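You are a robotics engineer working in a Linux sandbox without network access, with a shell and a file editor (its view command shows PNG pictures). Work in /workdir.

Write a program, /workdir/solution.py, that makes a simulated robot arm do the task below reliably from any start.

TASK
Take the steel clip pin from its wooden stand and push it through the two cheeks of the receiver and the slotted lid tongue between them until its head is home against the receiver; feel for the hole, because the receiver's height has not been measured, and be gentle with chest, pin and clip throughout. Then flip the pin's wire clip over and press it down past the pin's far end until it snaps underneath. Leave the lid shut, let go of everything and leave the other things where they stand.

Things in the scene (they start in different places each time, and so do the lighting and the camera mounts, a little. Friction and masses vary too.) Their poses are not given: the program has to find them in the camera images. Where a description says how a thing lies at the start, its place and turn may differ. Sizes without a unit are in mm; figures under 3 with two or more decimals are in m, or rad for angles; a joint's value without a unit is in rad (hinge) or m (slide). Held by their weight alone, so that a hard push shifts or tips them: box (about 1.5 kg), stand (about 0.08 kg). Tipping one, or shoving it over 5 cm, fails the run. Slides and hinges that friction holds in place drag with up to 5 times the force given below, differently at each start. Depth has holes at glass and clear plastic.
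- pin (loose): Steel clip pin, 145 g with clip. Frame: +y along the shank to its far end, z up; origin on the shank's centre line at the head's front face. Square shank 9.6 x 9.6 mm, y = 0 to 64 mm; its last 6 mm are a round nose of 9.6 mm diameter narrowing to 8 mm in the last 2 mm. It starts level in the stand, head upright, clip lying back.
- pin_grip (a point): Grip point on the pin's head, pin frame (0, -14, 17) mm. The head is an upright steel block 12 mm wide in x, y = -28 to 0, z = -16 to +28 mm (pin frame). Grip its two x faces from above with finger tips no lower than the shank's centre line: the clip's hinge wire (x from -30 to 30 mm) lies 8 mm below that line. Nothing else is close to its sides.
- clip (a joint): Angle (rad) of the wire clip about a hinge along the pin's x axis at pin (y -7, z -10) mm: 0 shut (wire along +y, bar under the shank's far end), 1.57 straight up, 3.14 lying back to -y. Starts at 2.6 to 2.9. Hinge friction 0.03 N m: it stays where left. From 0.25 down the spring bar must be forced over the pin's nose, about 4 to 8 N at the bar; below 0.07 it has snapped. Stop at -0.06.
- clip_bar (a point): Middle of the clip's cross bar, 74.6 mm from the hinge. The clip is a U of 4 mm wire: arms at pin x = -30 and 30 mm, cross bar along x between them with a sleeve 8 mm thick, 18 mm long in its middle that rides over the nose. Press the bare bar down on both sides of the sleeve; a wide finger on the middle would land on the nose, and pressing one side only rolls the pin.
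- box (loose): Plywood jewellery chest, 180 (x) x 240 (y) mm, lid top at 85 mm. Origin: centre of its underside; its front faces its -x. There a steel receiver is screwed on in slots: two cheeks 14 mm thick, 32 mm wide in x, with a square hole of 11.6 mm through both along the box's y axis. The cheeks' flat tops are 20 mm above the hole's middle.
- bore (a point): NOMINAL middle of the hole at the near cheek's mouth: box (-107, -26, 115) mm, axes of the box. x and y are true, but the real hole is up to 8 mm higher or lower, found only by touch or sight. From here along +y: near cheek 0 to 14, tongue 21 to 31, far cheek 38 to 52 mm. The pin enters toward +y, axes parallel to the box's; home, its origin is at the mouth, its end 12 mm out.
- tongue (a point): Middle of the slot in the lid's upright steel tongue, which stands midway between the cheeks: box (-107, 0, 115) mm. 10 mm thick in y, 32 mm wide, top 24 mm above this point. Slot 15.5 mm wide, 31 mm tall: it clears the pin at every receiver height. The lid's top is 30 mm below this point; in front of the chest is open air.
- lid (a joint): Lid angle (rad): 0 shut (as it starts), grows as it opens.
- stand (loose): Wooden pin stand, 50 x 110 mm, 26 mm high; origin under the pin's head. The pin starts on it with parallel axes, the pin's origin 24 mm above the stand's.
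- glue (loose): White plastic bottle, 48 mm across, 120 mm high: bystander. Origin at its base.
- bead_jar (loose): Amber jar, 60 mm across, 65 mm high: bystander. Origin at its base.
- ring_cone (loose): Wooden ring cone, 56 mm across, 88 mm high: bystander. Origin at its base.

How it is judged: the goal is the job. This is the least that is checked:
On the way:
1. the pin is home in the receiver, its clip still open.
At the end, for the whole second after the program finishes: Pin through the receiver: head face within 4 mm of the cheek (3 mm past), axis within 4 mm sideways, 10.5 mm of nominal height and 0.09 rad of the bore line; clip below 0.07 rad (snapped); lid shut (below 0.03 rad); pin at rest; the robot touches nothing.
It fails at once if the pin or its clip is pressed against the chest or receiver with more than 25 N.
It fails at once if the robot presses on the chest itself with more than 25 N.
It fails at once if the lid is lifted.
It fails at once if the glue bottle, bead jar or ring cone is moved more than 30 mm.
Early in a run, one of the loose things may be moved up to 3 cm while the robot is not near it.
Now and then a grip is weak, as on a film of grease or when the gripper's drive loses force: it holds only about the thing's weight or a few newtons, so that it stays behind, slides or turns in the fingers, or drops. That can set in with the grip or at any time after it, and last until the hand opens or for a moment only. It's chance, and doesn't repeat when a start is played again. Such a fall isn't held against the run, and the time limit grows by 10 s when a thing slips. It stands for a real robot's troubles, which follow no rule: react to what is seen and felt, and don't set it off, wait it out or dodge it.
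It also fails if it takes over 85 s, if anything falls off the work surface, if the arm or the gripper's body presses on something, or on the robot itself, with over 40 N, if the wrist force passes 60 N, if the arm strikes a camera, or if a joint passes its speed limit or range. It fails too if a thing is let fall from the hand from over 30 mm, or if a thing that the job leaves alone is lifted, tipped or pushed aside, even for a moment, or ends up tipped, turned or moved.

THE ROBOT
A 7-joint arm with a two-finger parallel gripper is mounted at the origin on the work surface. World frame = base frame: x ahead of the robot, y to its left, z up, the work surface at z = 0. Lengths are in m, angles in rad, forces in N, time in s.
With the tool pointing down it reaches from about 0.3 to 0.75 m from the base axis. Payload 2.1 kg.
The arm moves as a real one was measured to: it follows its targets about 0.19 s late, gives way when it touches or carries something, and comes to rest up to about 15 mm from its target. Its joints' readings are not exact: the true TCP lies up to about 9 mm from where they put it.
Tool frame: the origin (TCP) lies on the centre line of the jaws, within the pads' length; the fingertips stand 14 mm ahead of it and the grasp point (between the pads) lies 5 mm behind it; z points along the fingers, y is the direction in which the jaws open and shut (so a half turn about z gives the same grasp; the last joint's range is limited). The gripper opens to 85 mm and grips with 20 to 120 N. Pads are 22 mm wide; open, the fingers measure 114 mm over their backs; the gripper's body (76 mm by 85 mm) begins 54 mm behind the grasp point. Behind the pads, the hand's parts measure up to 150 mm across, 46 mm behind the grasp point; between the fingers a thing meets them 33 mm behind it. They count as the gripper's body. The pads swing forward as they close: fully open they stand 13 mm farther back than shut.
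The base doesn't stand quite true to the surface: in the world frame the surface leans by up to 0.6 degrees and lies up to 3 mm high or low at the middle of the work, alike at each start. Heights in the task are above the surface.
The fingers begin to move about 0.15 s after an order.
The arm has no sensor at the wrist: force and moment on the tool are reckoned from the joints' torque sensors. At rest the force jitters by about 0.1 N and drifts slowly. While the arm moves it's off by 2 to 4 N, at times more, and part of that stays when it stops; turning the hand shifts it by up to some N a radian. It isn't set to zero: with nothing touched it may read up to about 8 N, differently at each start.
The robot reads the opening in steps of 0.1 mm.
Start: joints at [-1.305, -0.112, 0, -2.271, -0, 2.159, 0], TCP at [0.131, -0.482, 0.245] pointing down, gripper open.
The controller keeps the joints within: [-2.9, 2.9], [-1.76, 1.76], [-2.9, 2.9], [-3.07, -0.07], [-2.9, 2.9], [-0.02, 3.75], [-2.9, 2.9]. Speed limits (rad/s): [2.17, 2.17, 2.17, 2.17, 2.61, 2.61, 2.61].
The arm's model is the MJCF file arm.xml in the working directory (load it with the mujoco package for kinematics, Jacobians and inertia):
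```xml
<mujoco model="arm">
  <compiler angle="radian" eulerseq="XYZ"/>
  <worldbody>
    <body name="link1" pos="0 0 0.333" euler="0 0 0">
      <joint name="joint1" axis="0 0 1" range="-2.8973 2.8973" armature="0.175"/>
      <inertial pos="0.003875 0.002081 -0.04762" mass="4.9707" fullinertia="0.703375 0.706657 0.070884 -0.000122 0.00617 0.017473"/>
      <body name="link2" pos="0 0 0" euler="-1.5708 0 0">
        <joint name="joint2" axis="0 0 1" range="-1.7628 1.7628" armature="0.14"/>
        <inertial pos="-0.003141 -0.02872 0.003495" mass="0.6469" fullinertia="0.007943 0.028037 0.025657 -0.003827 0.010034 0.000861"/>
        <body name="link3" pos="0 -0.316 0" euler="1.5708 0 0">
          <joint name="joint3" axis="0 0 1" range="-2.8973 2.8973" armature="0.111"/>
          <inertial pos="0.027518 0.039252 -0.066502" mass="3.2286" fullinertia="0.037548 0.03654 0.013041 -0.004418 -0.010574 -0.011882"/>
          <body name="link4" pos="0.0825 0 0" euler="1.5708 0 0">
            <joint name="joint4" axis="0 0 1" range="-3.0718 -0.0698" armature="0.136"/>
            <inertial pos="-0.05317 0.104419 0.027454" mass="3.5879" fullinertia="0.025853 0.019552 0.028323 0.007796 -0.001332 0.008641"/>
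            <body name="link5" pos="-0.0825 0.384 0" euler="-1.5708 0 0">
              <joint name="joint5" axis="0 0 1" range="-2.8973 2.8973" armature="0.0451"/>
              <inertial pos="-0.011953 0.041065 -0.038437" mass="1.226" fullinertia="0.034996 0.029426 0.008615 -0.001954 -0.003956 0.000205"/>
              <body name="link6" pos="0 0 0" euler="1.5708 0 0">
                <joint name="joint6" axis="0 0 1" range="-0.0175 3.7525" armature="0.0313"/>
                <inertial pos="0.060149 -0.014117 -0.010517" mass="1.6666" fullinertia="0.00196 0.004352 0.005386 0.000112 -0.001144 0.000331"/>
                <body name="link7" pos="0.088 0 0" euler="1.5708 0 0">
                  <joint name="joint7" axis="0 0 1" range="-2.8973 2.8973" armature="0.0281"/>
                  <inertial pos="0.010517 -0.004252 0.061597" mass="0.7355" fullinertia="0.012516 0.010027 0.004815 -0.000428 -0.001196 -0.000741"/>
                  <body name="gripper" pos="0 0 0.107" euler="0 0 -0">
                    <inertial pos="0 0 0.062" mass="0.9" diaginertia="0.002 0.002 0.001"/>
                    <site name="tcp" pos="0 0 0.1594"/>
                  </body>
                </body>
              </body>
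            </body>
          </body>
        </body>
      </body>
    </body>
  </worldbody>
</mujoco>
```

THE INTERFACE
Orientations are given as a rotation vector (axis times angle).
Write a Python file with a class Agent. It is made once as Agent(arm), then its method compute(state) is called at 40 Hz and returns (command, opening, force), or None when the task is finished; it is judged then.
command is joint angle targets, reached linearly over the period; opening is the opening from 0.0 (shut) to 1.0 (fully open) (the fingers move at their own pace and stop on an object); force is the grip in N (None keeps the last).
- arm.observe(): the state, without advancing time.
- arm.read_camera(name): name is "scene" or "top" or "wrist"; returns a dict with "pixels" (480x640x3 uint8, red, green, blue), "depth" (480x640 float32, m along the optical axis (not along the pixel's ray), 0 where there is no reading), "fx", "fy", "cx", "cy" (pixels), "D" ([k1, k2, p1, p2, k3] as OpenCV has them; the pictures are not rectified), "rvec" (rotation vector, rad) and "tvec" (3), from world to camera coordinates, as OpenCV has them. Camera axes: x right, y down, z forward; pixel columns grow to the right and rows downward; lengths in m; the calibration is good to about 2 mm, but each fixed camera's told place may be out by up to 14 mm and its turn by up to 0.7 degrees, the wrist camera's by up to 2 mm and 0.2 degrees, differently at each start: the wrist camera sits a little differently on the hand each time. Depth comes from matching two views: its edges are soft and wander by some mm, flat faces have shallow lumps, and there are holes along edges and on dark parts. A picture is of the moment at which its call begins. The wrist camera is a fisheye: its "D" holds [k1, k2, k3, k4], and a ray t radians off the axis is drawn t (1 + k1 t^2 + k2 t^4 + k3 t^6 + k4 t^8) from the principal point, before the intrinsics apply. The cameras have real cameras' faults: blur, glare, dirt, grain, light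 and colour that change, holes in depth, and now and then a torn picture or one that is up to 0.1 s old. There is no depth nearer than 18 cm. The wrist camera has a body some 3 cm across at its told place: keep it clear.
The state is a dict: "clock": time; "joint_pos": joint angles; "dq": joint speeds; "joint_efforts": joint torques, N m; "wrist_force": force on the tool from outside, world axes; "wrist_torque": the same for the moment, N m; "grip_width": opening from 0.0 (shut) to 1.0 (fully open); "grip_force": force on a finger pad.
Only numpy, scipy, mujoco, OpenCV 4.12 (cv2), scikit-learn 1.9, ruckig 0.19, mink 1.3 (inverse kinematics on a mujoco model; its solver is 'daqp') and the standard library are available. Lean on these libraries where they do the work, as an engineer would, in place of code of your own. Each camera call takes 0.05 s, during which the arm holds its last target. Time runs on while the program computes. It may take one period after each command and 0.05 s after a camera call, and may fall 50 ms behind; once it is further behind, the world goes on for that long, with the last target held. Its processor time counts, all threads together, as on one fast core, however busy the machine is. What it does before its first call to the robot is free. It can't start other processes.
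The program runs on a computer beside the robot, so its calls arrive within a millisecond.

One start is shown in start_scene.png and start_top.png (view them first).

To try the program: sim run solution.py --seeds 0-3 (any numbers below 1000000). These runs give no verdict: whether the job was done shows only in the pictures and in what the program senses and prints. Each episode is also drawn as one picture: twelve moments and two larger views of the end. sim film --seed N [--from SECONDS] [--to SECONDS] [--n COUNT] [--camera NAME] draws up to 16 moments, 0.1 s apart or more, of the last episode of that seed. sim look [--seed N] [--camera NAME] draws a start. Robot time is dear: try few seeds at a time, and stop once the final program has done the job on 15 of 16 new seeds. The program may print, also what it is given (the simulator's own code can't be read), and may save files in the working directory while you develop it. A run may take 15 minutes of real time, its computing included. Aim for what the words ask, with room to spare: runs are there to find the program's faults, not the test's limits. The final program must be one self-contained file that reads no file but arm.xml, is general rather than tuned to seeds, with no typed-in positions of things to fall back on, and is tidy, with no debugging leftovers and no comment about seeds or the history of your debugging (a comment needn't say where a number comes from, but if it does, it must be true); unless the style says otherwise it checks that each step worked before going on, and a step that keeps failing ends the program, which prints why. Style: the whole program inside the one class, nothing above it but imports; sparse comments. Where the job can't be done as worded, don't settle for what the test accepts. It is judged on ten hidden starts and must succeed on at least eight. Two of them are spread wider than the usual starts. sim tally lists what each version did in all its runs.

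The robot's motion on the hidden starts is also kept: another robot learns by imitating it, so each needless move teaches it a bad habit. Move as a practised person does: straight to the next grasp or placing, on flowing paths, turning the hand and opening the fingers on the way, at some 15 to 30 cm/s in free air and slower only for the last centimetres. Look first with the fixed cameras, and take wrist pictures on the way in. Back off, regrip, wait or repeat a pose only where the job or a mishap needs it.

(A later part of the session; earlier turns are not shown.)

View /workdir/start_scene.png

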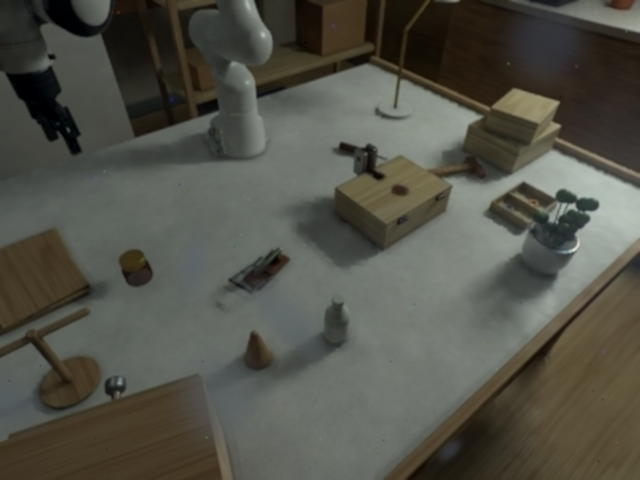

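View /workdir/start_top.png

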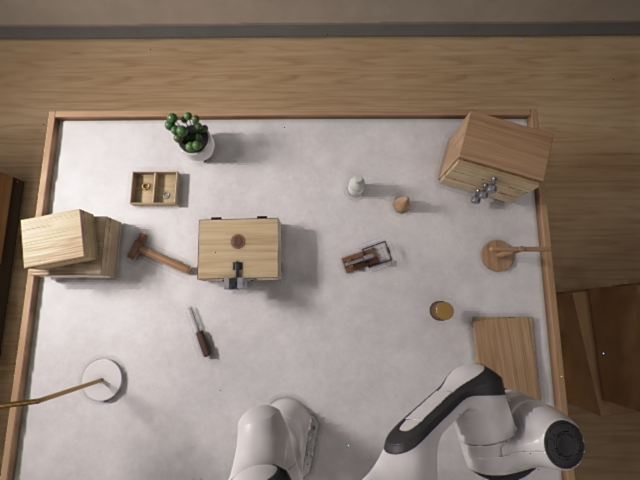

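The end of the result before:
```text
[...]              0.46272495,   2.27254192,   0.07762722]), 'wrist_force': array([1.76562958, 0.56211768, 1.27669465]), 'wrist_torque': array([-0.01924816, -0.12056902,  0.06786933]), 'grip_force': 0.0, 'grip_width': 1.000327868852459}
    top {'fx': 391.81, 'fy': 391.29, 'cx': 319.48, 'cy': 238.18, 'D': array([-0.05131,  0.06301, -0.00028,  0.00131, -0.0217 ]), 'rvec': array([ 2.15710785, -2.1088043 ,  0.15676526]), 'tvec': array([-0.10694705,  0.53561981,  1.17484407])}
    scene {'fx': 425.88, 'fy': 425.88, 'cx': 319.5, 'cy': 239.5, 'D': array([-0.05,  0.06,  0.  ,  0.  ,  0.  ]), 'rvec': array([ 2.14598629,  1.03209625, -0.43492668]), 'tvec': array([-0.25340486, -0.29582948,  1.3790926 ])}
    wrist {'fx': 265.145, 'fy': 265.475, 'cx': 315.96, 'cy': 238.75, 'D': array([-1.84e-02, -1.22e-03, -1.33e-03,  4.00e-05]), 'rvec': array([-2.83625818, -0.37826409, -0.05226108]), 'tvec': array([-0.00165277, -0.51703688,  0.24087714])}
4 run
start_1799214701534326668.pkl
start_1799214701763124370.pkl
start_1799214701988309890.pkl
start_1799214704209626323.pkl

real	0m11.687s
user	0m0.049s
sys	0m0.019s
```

```bash
cd /workdir; cat > lib.py <<'E'
import numpy as np,cv2,pickle,glob,mujoco
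from scipy.spatial.transform import Rotation as Rot
m=mujoco.MjModel.from_xml_path('/workdir/arm.xml');dd=mujoco.MjData(m)
def fk(q):
    dd.qpos[:]=q;mujoco.mj_kinematics(m,dd);return dd.site_xpos[0].copy(),dd.site_xmat[0].reshape(3,3).copy()
def K(c): return np.array([[c['fx'],0,c['cx']],[0,c['fy'],c['cy']],[0,0,1]])
def cloud(c):
    u,v=np.meshgrid(np.arange(640.),np.arange(480.));p=np.stack([u,v],-1).reshape(-1,1,2)
    n=(cv2.fisheye.undistortPoints(p,K(c),c['D']) if len(c['D'])==4 else cv2.undistortPoints(p,K(c),c['D'])).reshape(480,640,2)
    P=np.dstack([n,np.ones((480,640))])*c['depth'][...,None]
    R=cv2.Rodrigues(c['rvec'])[0]
    return (P-c['tvec'])@R
E
python -c "
from lib import *
np.set_printoptions(precision=4,suppress=True)
rows=[]
for f in sorted(glob.glob('d/start*')):
    o=pickle.load(open(f,'rb'))
    p,R=fk(o['st']['joint_pos']);c=o['wrist'];Rc=cv2.Rodrigues(c['rvec'])[0]
    print(R.T@(-Rc.T@c['tvec']-p),R.T@Rc.T)
    c=o['top'];P=cloud(c); print(-cv2.Rodrigues(c['rvec'])[0].T@c['tvec'])
    h=cv2.applyColorMap(np.clip((P[...,2]+.02)/.16*255,0,255).astype('u1'),cv2.COLORMAP_TURBO);h[c['depth']==0]=0
    rows.append(np.hstack([cv2.resize(x[150:330,160:470],None,fx=3,fy=3,interpolation=cv2.INTER_NEAREST) for x in(c['pixels'][...,::-1],h)]))
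cv2.imwrite('m.png',np.vstack(rows[:3]))
"
```

View /workdir/m.png

```text
[-0.0706 -0.0015 -0.1292] [[ 0.0011  0.961   0.2765]
 [-1.      0.0008  0.0013]
 [ 0.001  -0.2765  0.961 ]]
[ 0.3456 -0.1117  1.2437]
[-0.0706 -0.0015 -0.1292] [[ 0.0012  0.961   0.2764]
 [-1.      0.0009  0.0013]
 [ 0.001  -0.2764  0.961 ]]
[ 0.3335 -0.0954  1.2445]
[-0.0706 -0.0015 -0.1292] [[ 0.0011  0.961   0.2765]
 [-1.      0.0008  0.0013]
 [ 0.001  -0.2765  0.961 ]]
[ 0.3151 -0.1084  1.2301]
[-0.0706 -0.0015 -0.1292] [[ 0.0011  0.961   0.2765]
 [-1.      0.0008  0.0012]
 [ 0.001  -0.2765  0.961 ]]
[ 0.3425 -0.1219  1.2154]
```

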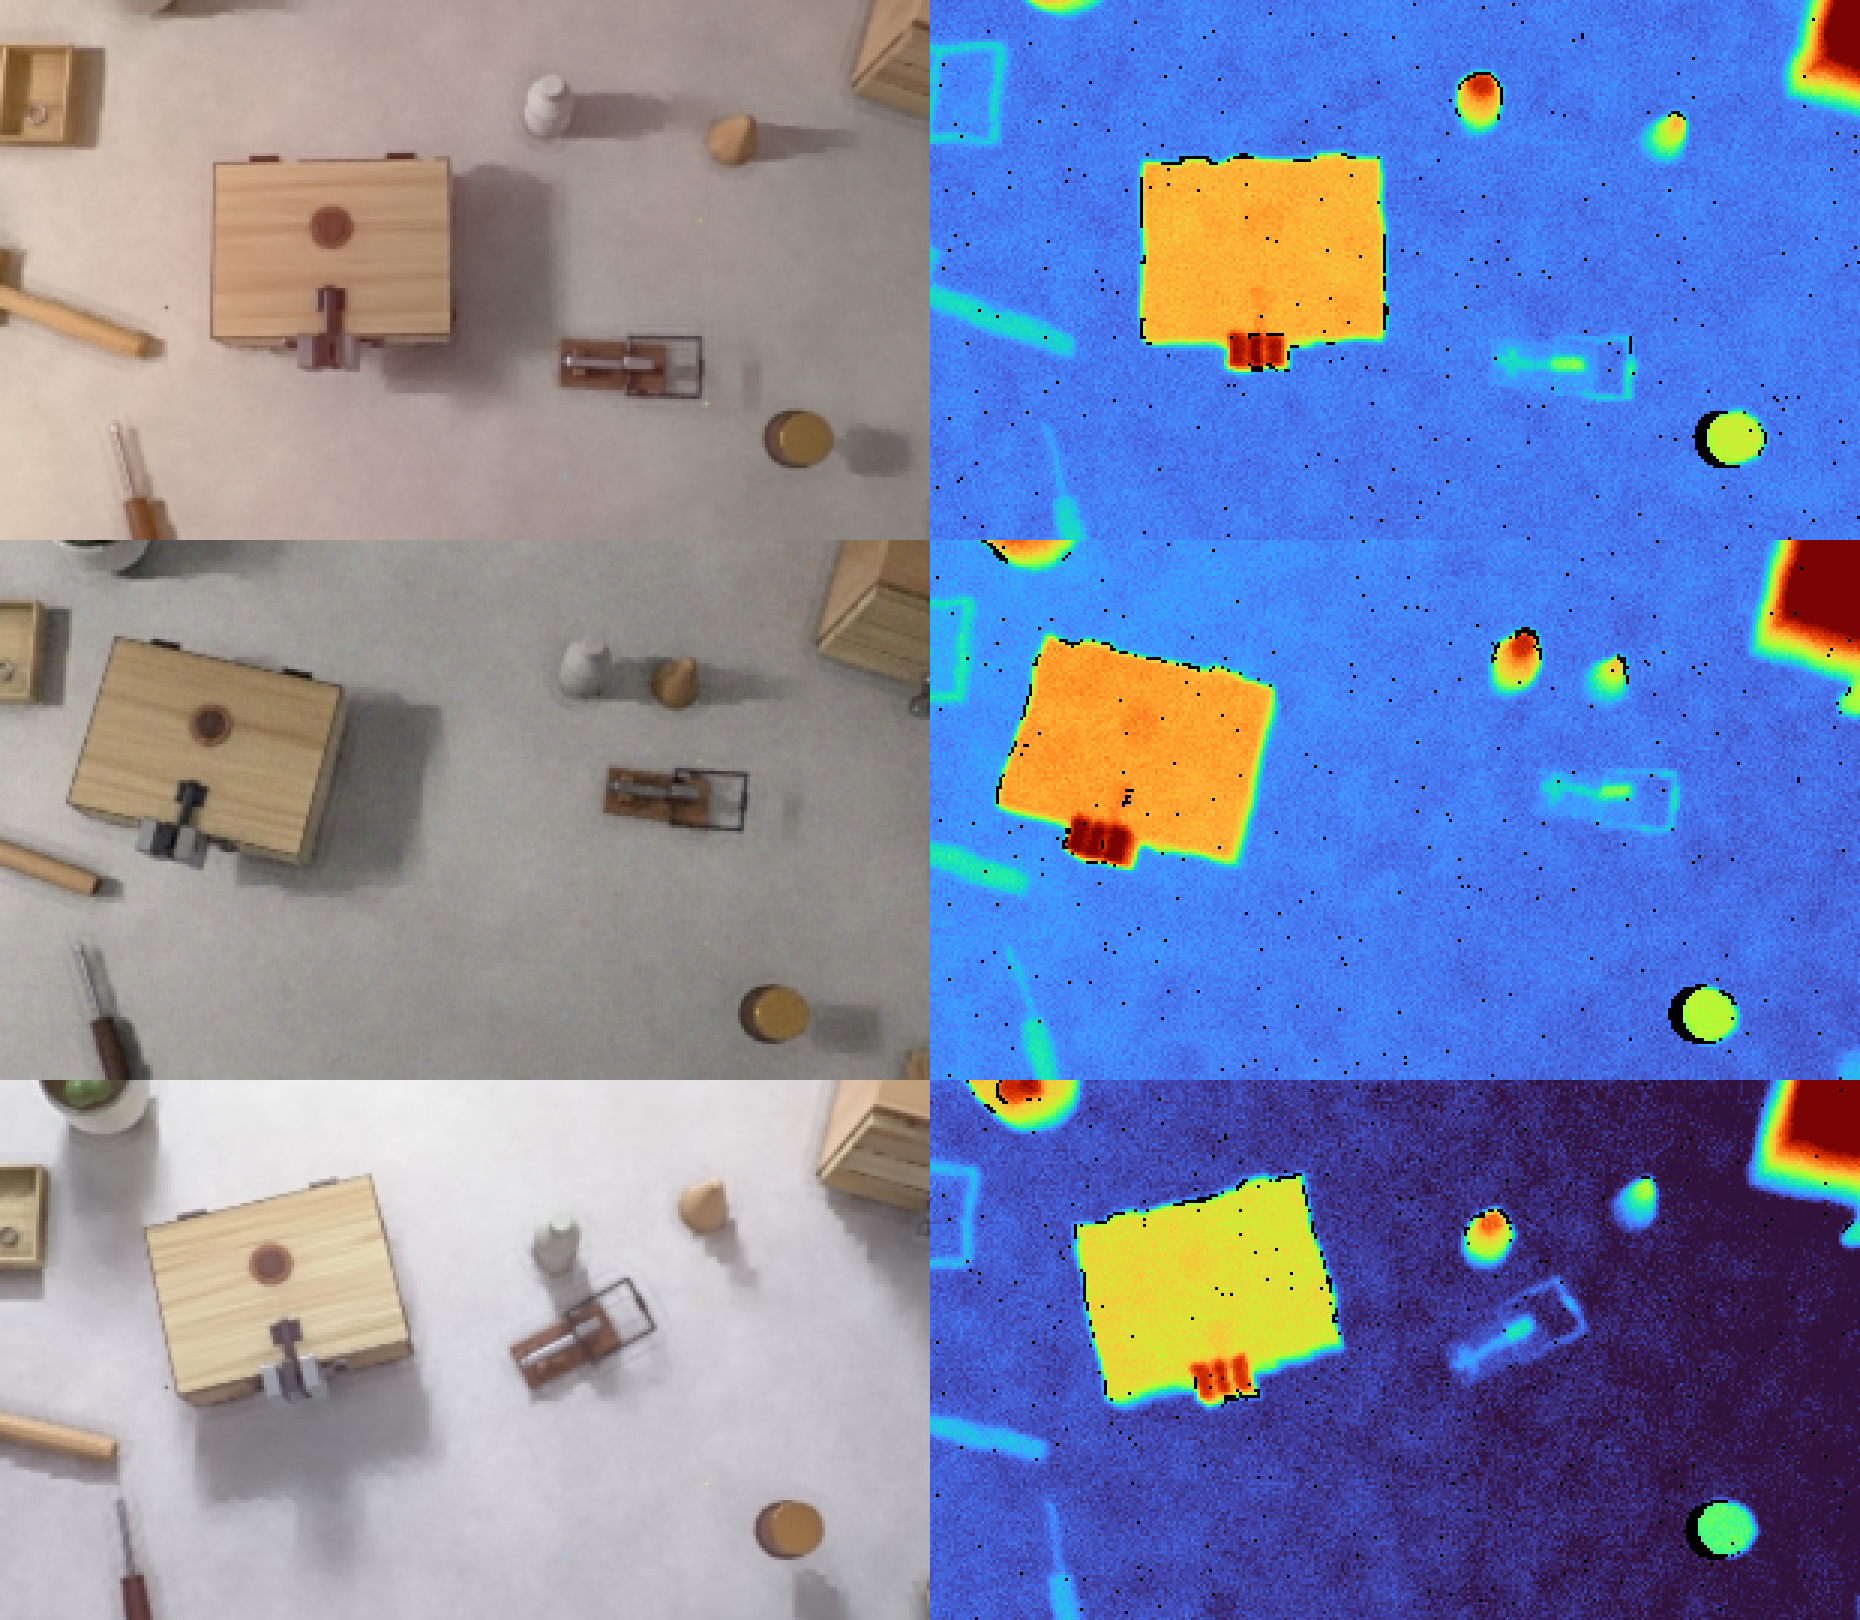

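```bash
cd /workdir; cat > explore.py <<'E'
import pickle,time,numpy as np,cv2,mujoco
from scipy.spatial.transform import Rotation as Rot
def Rz(a): return Rot.from_rotvec([0,0,a]).as_matrix()
DOWN=np.array([[0,-1,0],[-1,0,0],[0,0,-1.]])
class Agent:
    def __init__(s,arm):
        s.m=mujoco.MjModel.from_xml_path('arm.xml');s.d=mujoco.MjData(s.m);s.arm=arm;s.g=s.run();s.log=[];s.pics=[];s.op=1.
    def fk(s,q):
        s.d.qpos[:]=q;mujoco.mj_kinematics(s.m,s.d);mujoco.mj_comPos(s.m,s.d);J=np.zeros((6,7));mujoco.mj_jacSite(s.m,s.d,J[:3],J[3:],0)
        return s.d.site_xpos[0].copy(),s.d.site_xmat[0].reshape(3,3).copy(),J
    def ik(s,p,R,q):
        q=q.copy()
        for i in range(4):
            a,B,J=s.fk(q);e=np.r_[p-a,Rot.from_matrix(R@B.T).as_rotvec()]
            J=J.copy();J[:,2]=0;q+=np.linalg.lstsq(J,e,rcond=None)[0]
        return q
    def compute(s,st):
        s.st=st
        try: next(s.g)
        except StopIteration:
            pickle.dump((s.log,s.pics),open(f'd/ex_{time.time_ns()}.pkl','wb'));return None
        s.log.append((st,s.q.copy()))
        return s.q,s.op,40
    def move(s,p,R,T,hold=1.):
        a,A,_=s.fk(s.q);w=Rot.from_matrix(R@A.T).as_rotvec();n=int(T*40)
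        for i in range(1,n+1):
            u=i/n;u=u**3*(10-15*u+6*u*u)
            s.q=s.ik(a+(p-a)*u,Rot.from_rotvec(w*u).as_matrix()@A,s.q);yield
        for i in range(int(hold*40)): yield
    def pic(s,n='wrist'):
        st=s.arm.observe();c=s.arm.read_camera(n);c['st']=st;s.pics.append(c);return c
    def run(s):
        s.q=s.st['joint_pos'].copy();c=s.pic('top')
        K=np.array([[c['fx'],0,c['cx']],[0,c['fy'],c['cy']],[0,0,1]])
        u,v=np.meshgrid(np.arange(640.),np.arange(480.))
        n=cv2.undistortPoints(np.stack([u,v],-1).reshape(-1,1,2),K,c['D']).reshape(480,640,2)
        P=(np.dstack([n,np.ones((480,640))])*c['depth'][...,None]-c['tvec'])@cv2.Rodrigues(c['rvec'])[0]
        # rough, for this one start only
        pin=P[272,372];box=P[262,271];print(pin,box)
        pin=pin.copy();pin[2]=.041
        yield from s.move(pin+[0,0,.15],DOWN,2.5);s.pic()
        s.op=.4
        yield from s.move(pin+[0,0,.08],DOWN,1);s.pic()
        yield from s.move(pin+[0,0,.04],DOWN,1);s.pic()
        yield from s.move(pin+[0,0,.16],DOWN,1);s.pic()
        b=np.array([box[0],box[1]-.14,.2])
        yield from s.move(b,DOWN,1);s.pic()
        b[2]=.132
        yield from s.move(b+[0,-.03,0],DOWN,1);s.pic()
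        yield from s.move(b,DOWN,1);s.pic()
        for ax in range(3):
            e=np.eye(3)[ax]*.012
            yield from s.move(b+e,DOWN,1.5,.4)
            yield from s.move(b-e,DOWN,2.5,.4)
            yield from s.move(b,DOWN,1.5,.4)
        s.op=0
        yield from s.move(b+[0,.11,.09],DOWN,1.5);s.pic()
E
time sim run explore.py --seeds 3; ls d pics
```

```text
seed 3: ran (39.85 s)
  peaks (forces smoothed over 0.04 s; joint_speed as a share of its limit): {'wrist_N': 1.67, 'joint_speed': 0.31}
  printed:
    [ 0.43600458 -0.25736682  0.04741774] [0.45340689 0.04326349 0.11293688]
seed 3 drawn, picture: /workdir/pics/film_5_3.png
1 run
d:
ex_1799214825386818993.pkl
start_1799214701534326668.pkl
start_1799214701763124370.pkl
start_1799214701988309890.pkl
start_1799214704209626323.pkl

pics:
film_5_3.png
look_1.png
look_2.png
look_3.png
look_4.png
look_5.png
look_6.png
look_7.png

real	1m15.331s
user	0m0.069s
sys	0m0.005s
```

```bash
cd /workdir; cat >> lib.py <<'E'
def plot(series,fn,w=1800,h=260):
    ims=[]
    cols=[(0,0,220),(0,160,0),(220,0,0),(0,160,200),(180,0,180),(160,160,0),(0,0,0)]
    for name,t,Y in series:
        Y=np.asarray(Y,float).reshape(len(t),-1);t=np.asarray(t);im=np.full((h,w,3),255,'u1');lo,hi=np.nanmin(Y),np.nanmax(Y)+1e-9
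        for k in np.linspace(lo,hi,5):
            y=int(h-10-(k-lo)/(hi-lo)*(h-20));cv2.line(im,(0,y),(w,y),(225,)*3);cv2.putText(im,f'{k:.3g}',(0,y+4),0,.45,(0,0,0))
        for k in range(int(t[0])+1,int(t[-1])+1):
            x=int((k-t[0])/(t[-1]-t[0])*(w-50)+50);cv2.line(im,(x,0),(x,h),(225,)*3);cv2.putText(im,str(k),(x,h-2),0,.4,(0,0,0))
        for j in range(Y.shape[1]):
            pts=np.c_[(t-t[0])/(t[-1]-t[0])*(w-50)+50,h-10-(Y[:,j]-lo)/(hi-lo)*(h-20)]
            cv2.polylines(im,[pts.astype('i4')],False,cols[j%7],1,cv2.LINE_AA)
        cv2.putText(im,name,(60,15),0,.55,(0,0,0));cv2.line(im,(0,h-1),(w,h-1),(0,0,0));ims.append(im)
    cv2.imwrite(fn,np.vstack(ims))
E
python -c "
from lib import *
log,pics=pickle.load(open(glob.glob('d/ex*')[0],'rb'))
im=[p['pixels'][...,::-1] for p in pics]
cv2.imwrite('m.png',np.vstack([np.hstack(im[i:i+3]) for i in(0,3,6)]))
t=np.array([l[0]['clock'] for l in log]);q=np.array([l[0]['joint_pos'] for l in log]);c=np.array([l[1] for l in log]);F=np.array([l[0]['wrist_force'] for l in log])
p=np.array([fk(x)[0] for x in q]);pc=np.array([fk(x)[0] for x in c])
k=t>14
plot([('q-c lag',t[8:],1e3*(q[8:]-c[:-8])),('p-pc lag',t[8:],1e3*(p[8:]-pc[:-8])),('F',t,F),('p',t[k&(t<35)],1e3*np.c_[p-pc[k][0],pc-pc[k][0]][k&(t<35)]),('tq',t,[l[0]['wrist_torque'] for l in log]),('w',t,[l[0]['grip_width'] for l in log])],'p.png')
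"
```

View /workdir/m.png

View /workdir/p.png

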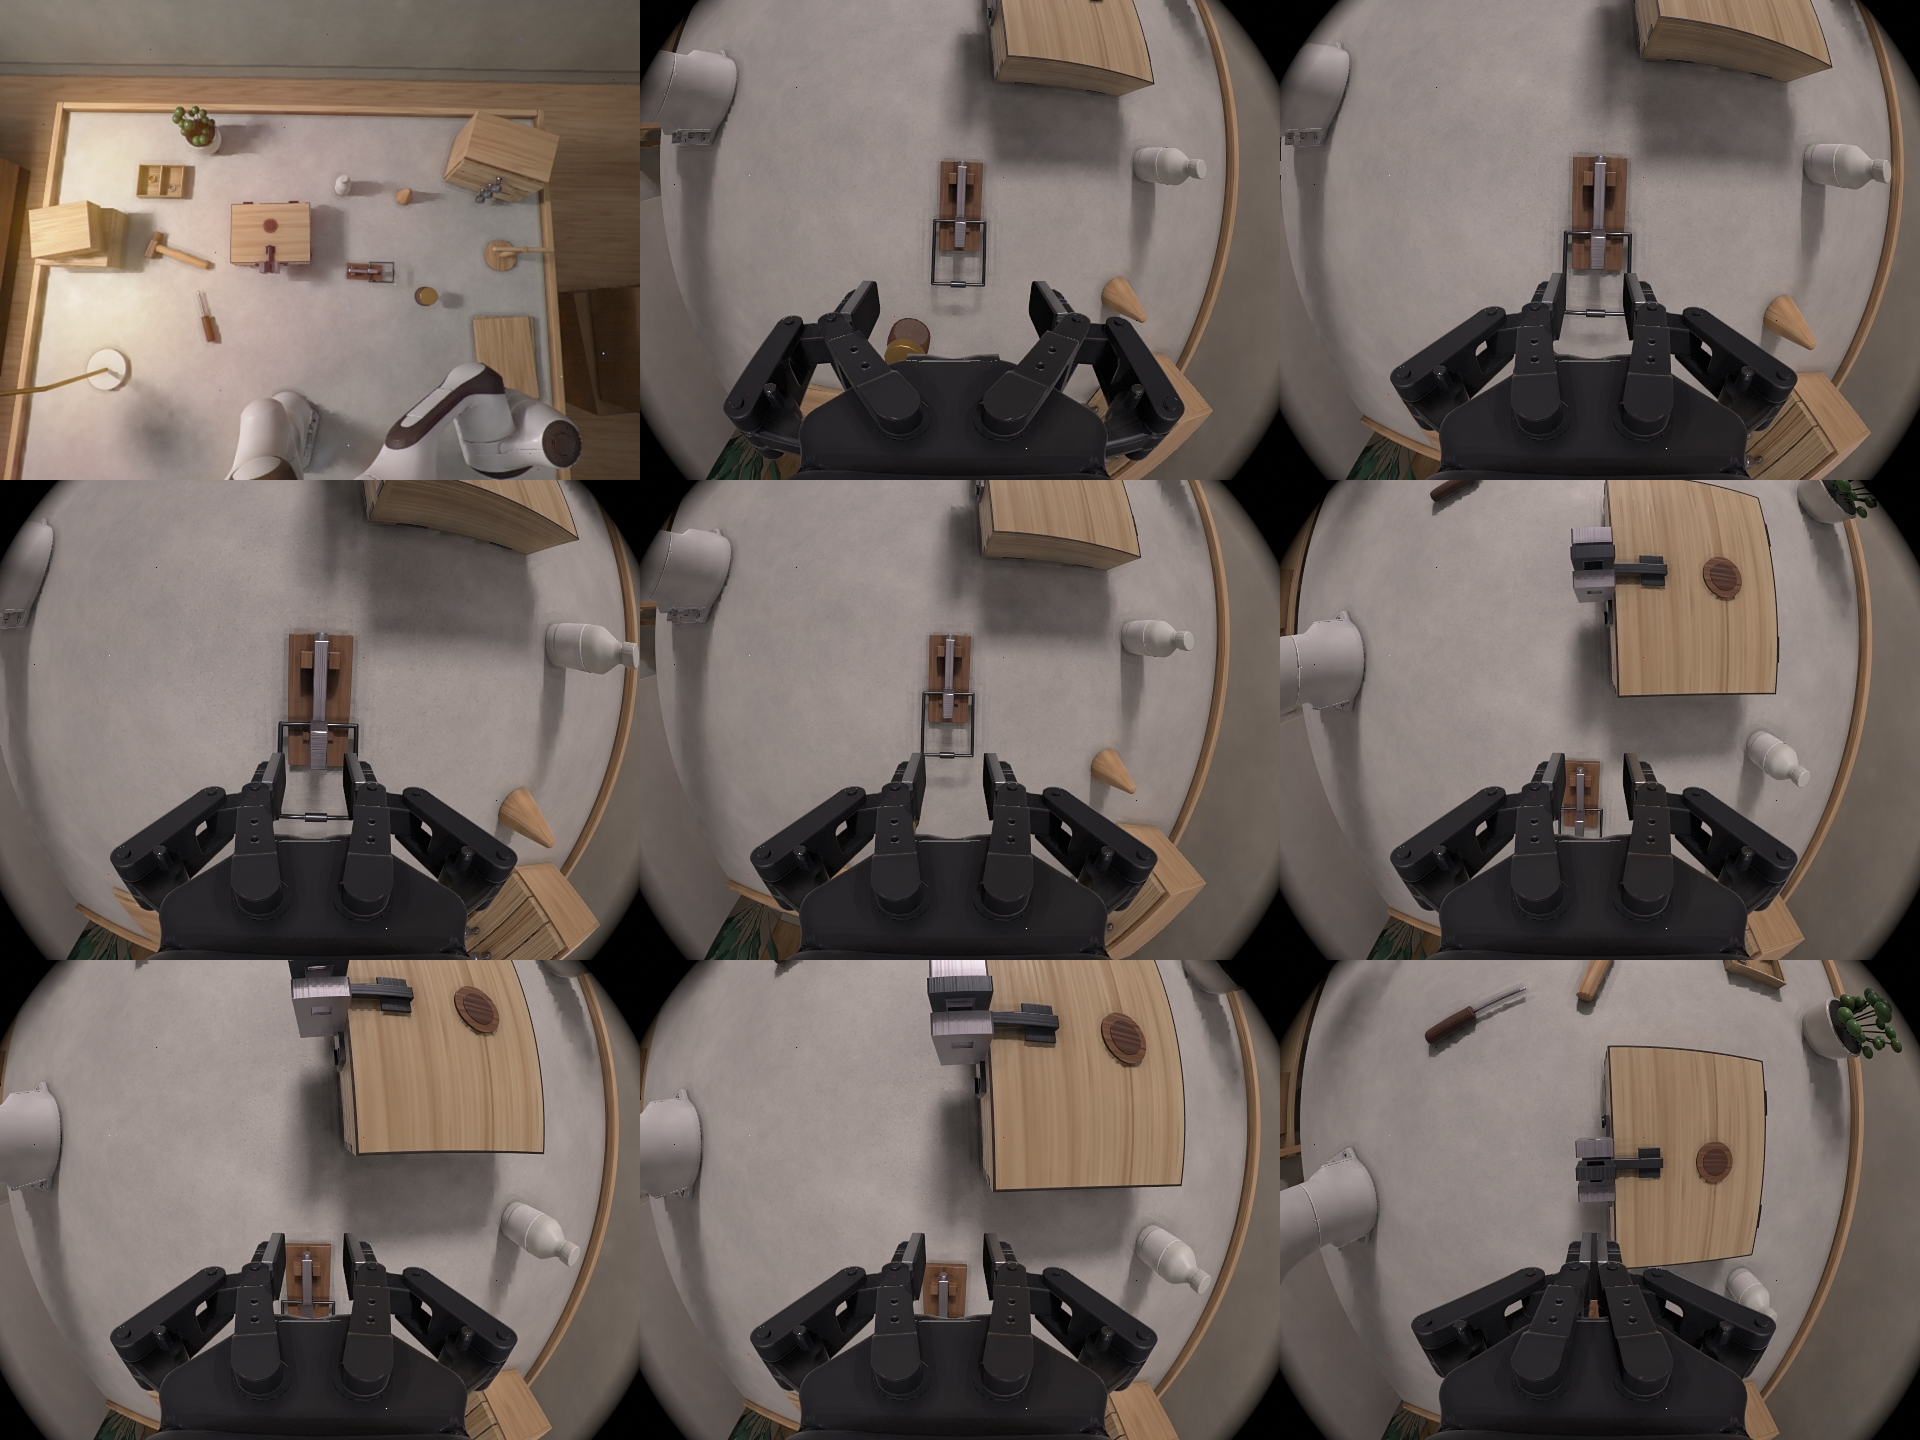

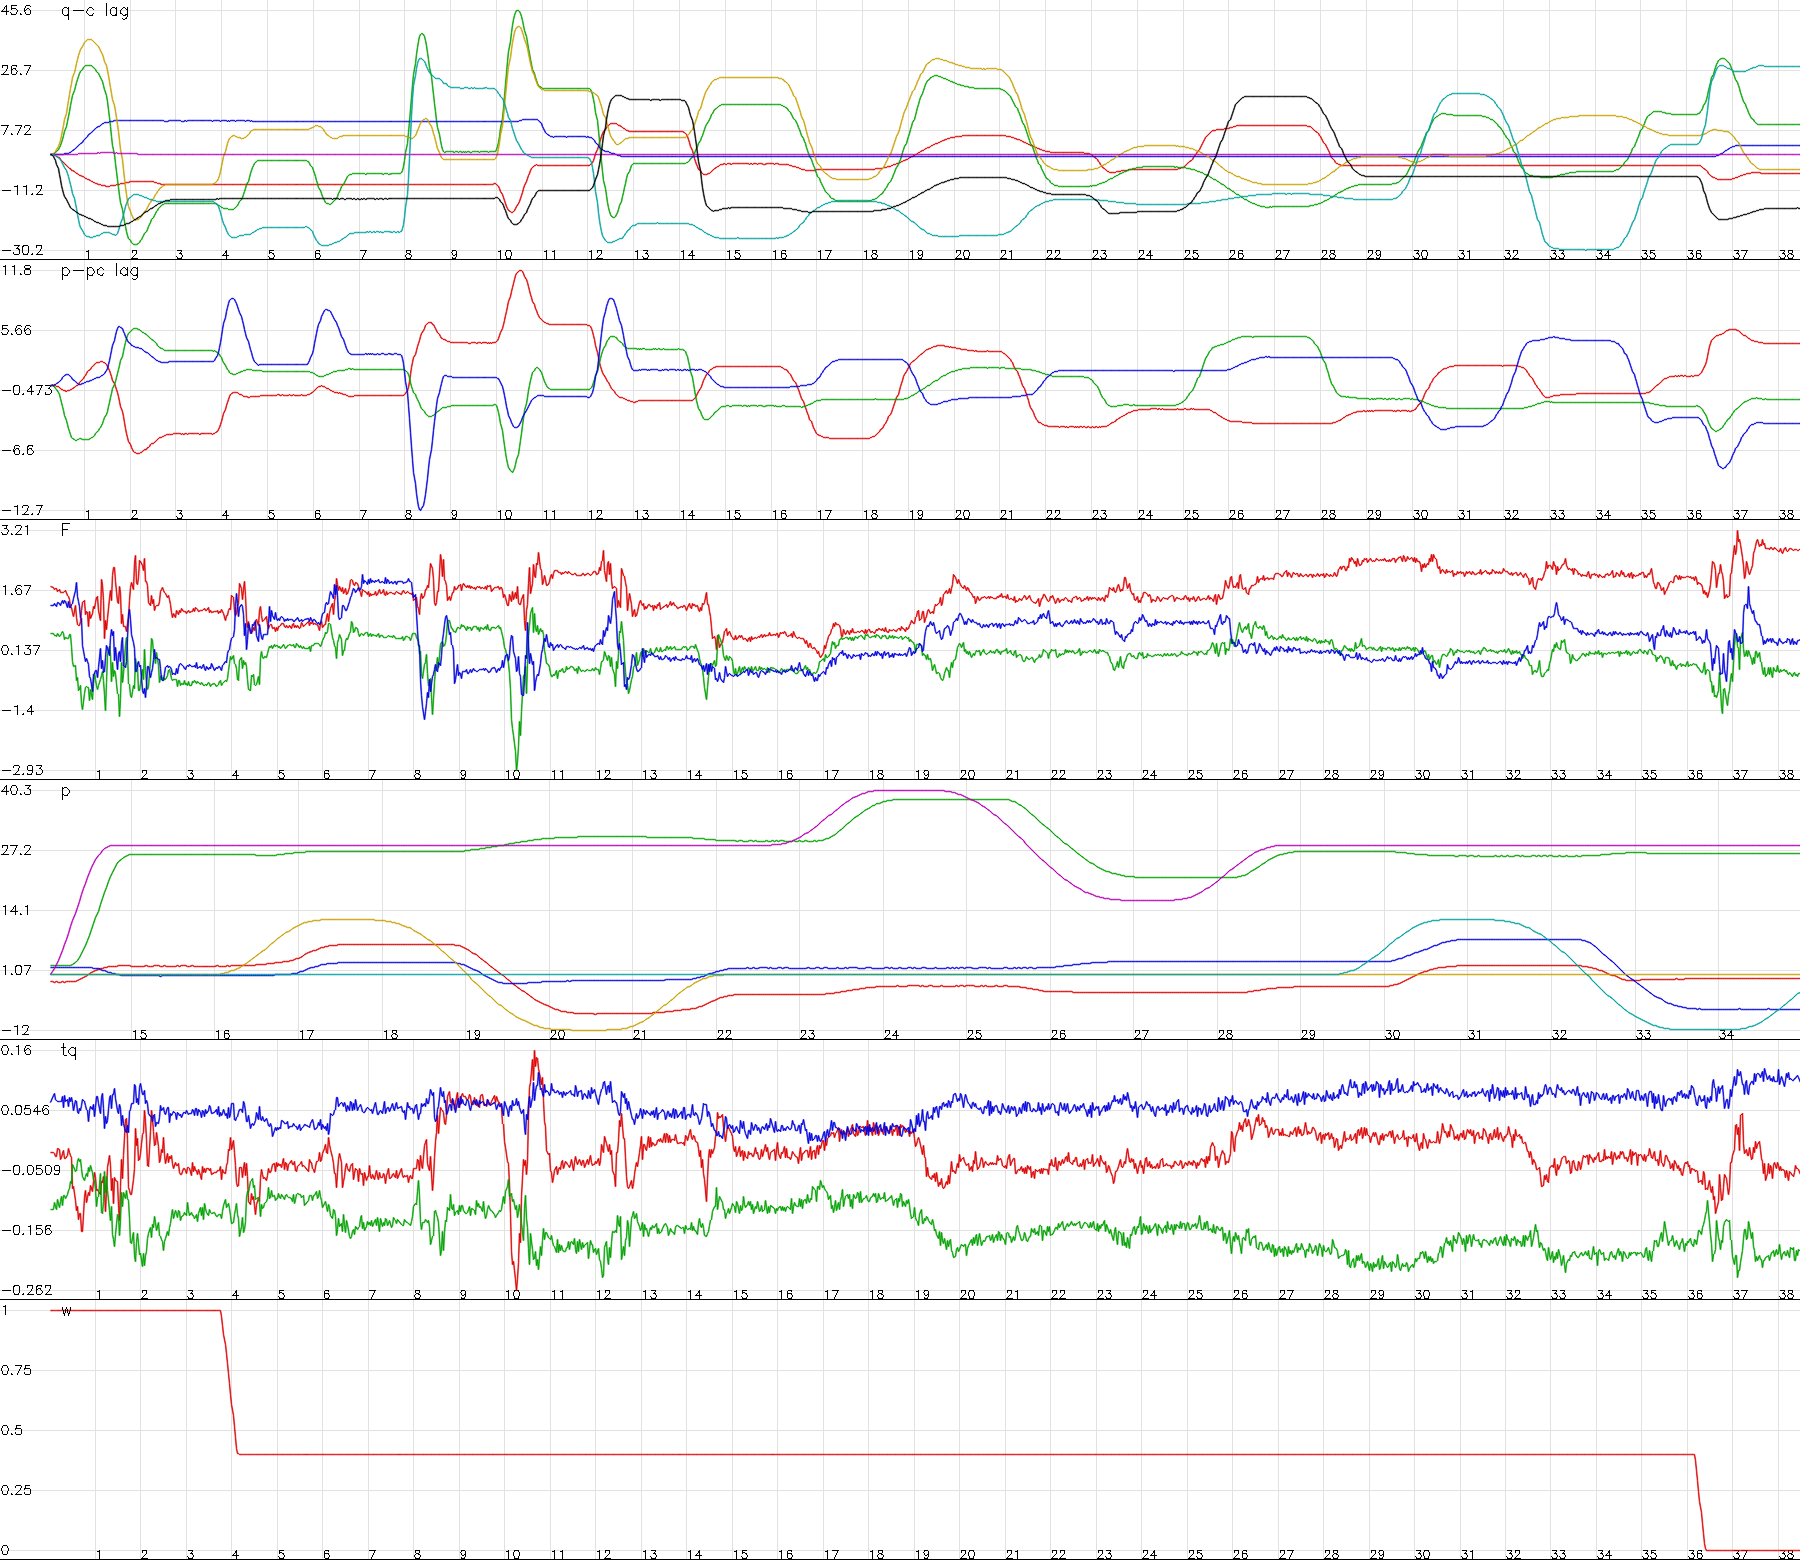

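```bash
cd /workdir; cat > ident.py <<'E'
from lib import *
from scipy.optimize import least_squares
np.set_printoptions(precision=3,suppress=True,linewidth=150)
log,pics=pickle.load(open(sorted(glob.glob('d/ex*'))[0],'rb'))
t=np.array([l[0]['clock'] for l in log]);q=np.array([l[0]['joint_pos'] for l in log]);c=np.array([l[1] for l in log]);dq=np.array([l[0]['dq'] for l in log])
print(np.unique(np.diff(t).round(4),return_counts=True))
ddq=np.gradient(dq,t,axis=0)
m.opt.gravity[:]=0
Js=[];ID=[]
for a,b,e in zip(q,dq,ddq):
    dd.qpos[:]=a;dd.qvel[:]=b;dd.qacc[:]=e;mujoco.mj_inverse(m,dd);J=np.zeros((6,7));mujoco.mj_jac(m,dd,J[:3],J[3:],dd.xpos[-1],m.nbody-1);Js.append(J);ID.append(dd.qfrc_inverse.copy())
Jf=np.array(Js);ID=np.array(ID)
def tau(x,dl,off):
    J=Jf.copy()
    if off:
        for i in range(len(q)):
            R=fk(q[i])[1];J[i,:3]+=np.cross(J[i,3:].T,R[:,2]*off).T
    cc=np.array([np.interp(t-dl,t+.025,c[:,j]) for j in range(7)]).T
    e=cc-q
    Kx=np.repeat(x[14:16],3);Dx=np.repeat(x[16:18],3)
    w=Kx*np.einsum('nij,nj->ni',J,e)-Dx*np.einsum('nij,nj->ni',J,dq)
    return np.einsum('nij,ni->nj',J,w)+x[:7]*e-x[7:14]*dq-ID
mv=np.abs(dq)>.012
for kx in(400,750):
  x0=np.r_[40,30,50,25,35,25,10,4,6,5,5,3,2,1,kx,15,37,2]
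  for off in(0,):
   for dl in(0,.0125,.025,.04,.06):
    def res(y):
        x=x0.copy();x[7:14]+=y[14:21]
        return (tau(x,dl,off)-y[:7]*np.sign(dq)-y[7:14])[mv]
    r=least_squares(res,np.zeros(21));print(kx,dl,np.std(r.fun),r.x)
x0[14]=400
T=tau(x0,.0125,0)
plot([(f'j{j+1}',t,np.c_[T[:,j],np.sign(dq[:,j])*mv[:,j]*.5]) for j in range(7)],'p.png',h=200)
E
python ident.py
```

View /workdir/p.png

```text
(array([0.025, 0.075]), array([1515,    8]))
Traceback (most recent call last):
  File "/workdir/ident.py", line 31, in <module>
    r=least_squares(res,np.zeros(21));print(kx,dl,np.std(r.fun),r.x)
  File "/workdir/ident.py", line 29, in res
    x=x0.copy();x[7:14]+=y[14:21]
                ^^^^^^^^^^^^^^^^^
numpy._core._exceptions._UFuncOutputCastingError: Cannot cast ufunc 'add' output from dtype('float64') to dtype('int64') with casting rule 'same_kind'
```

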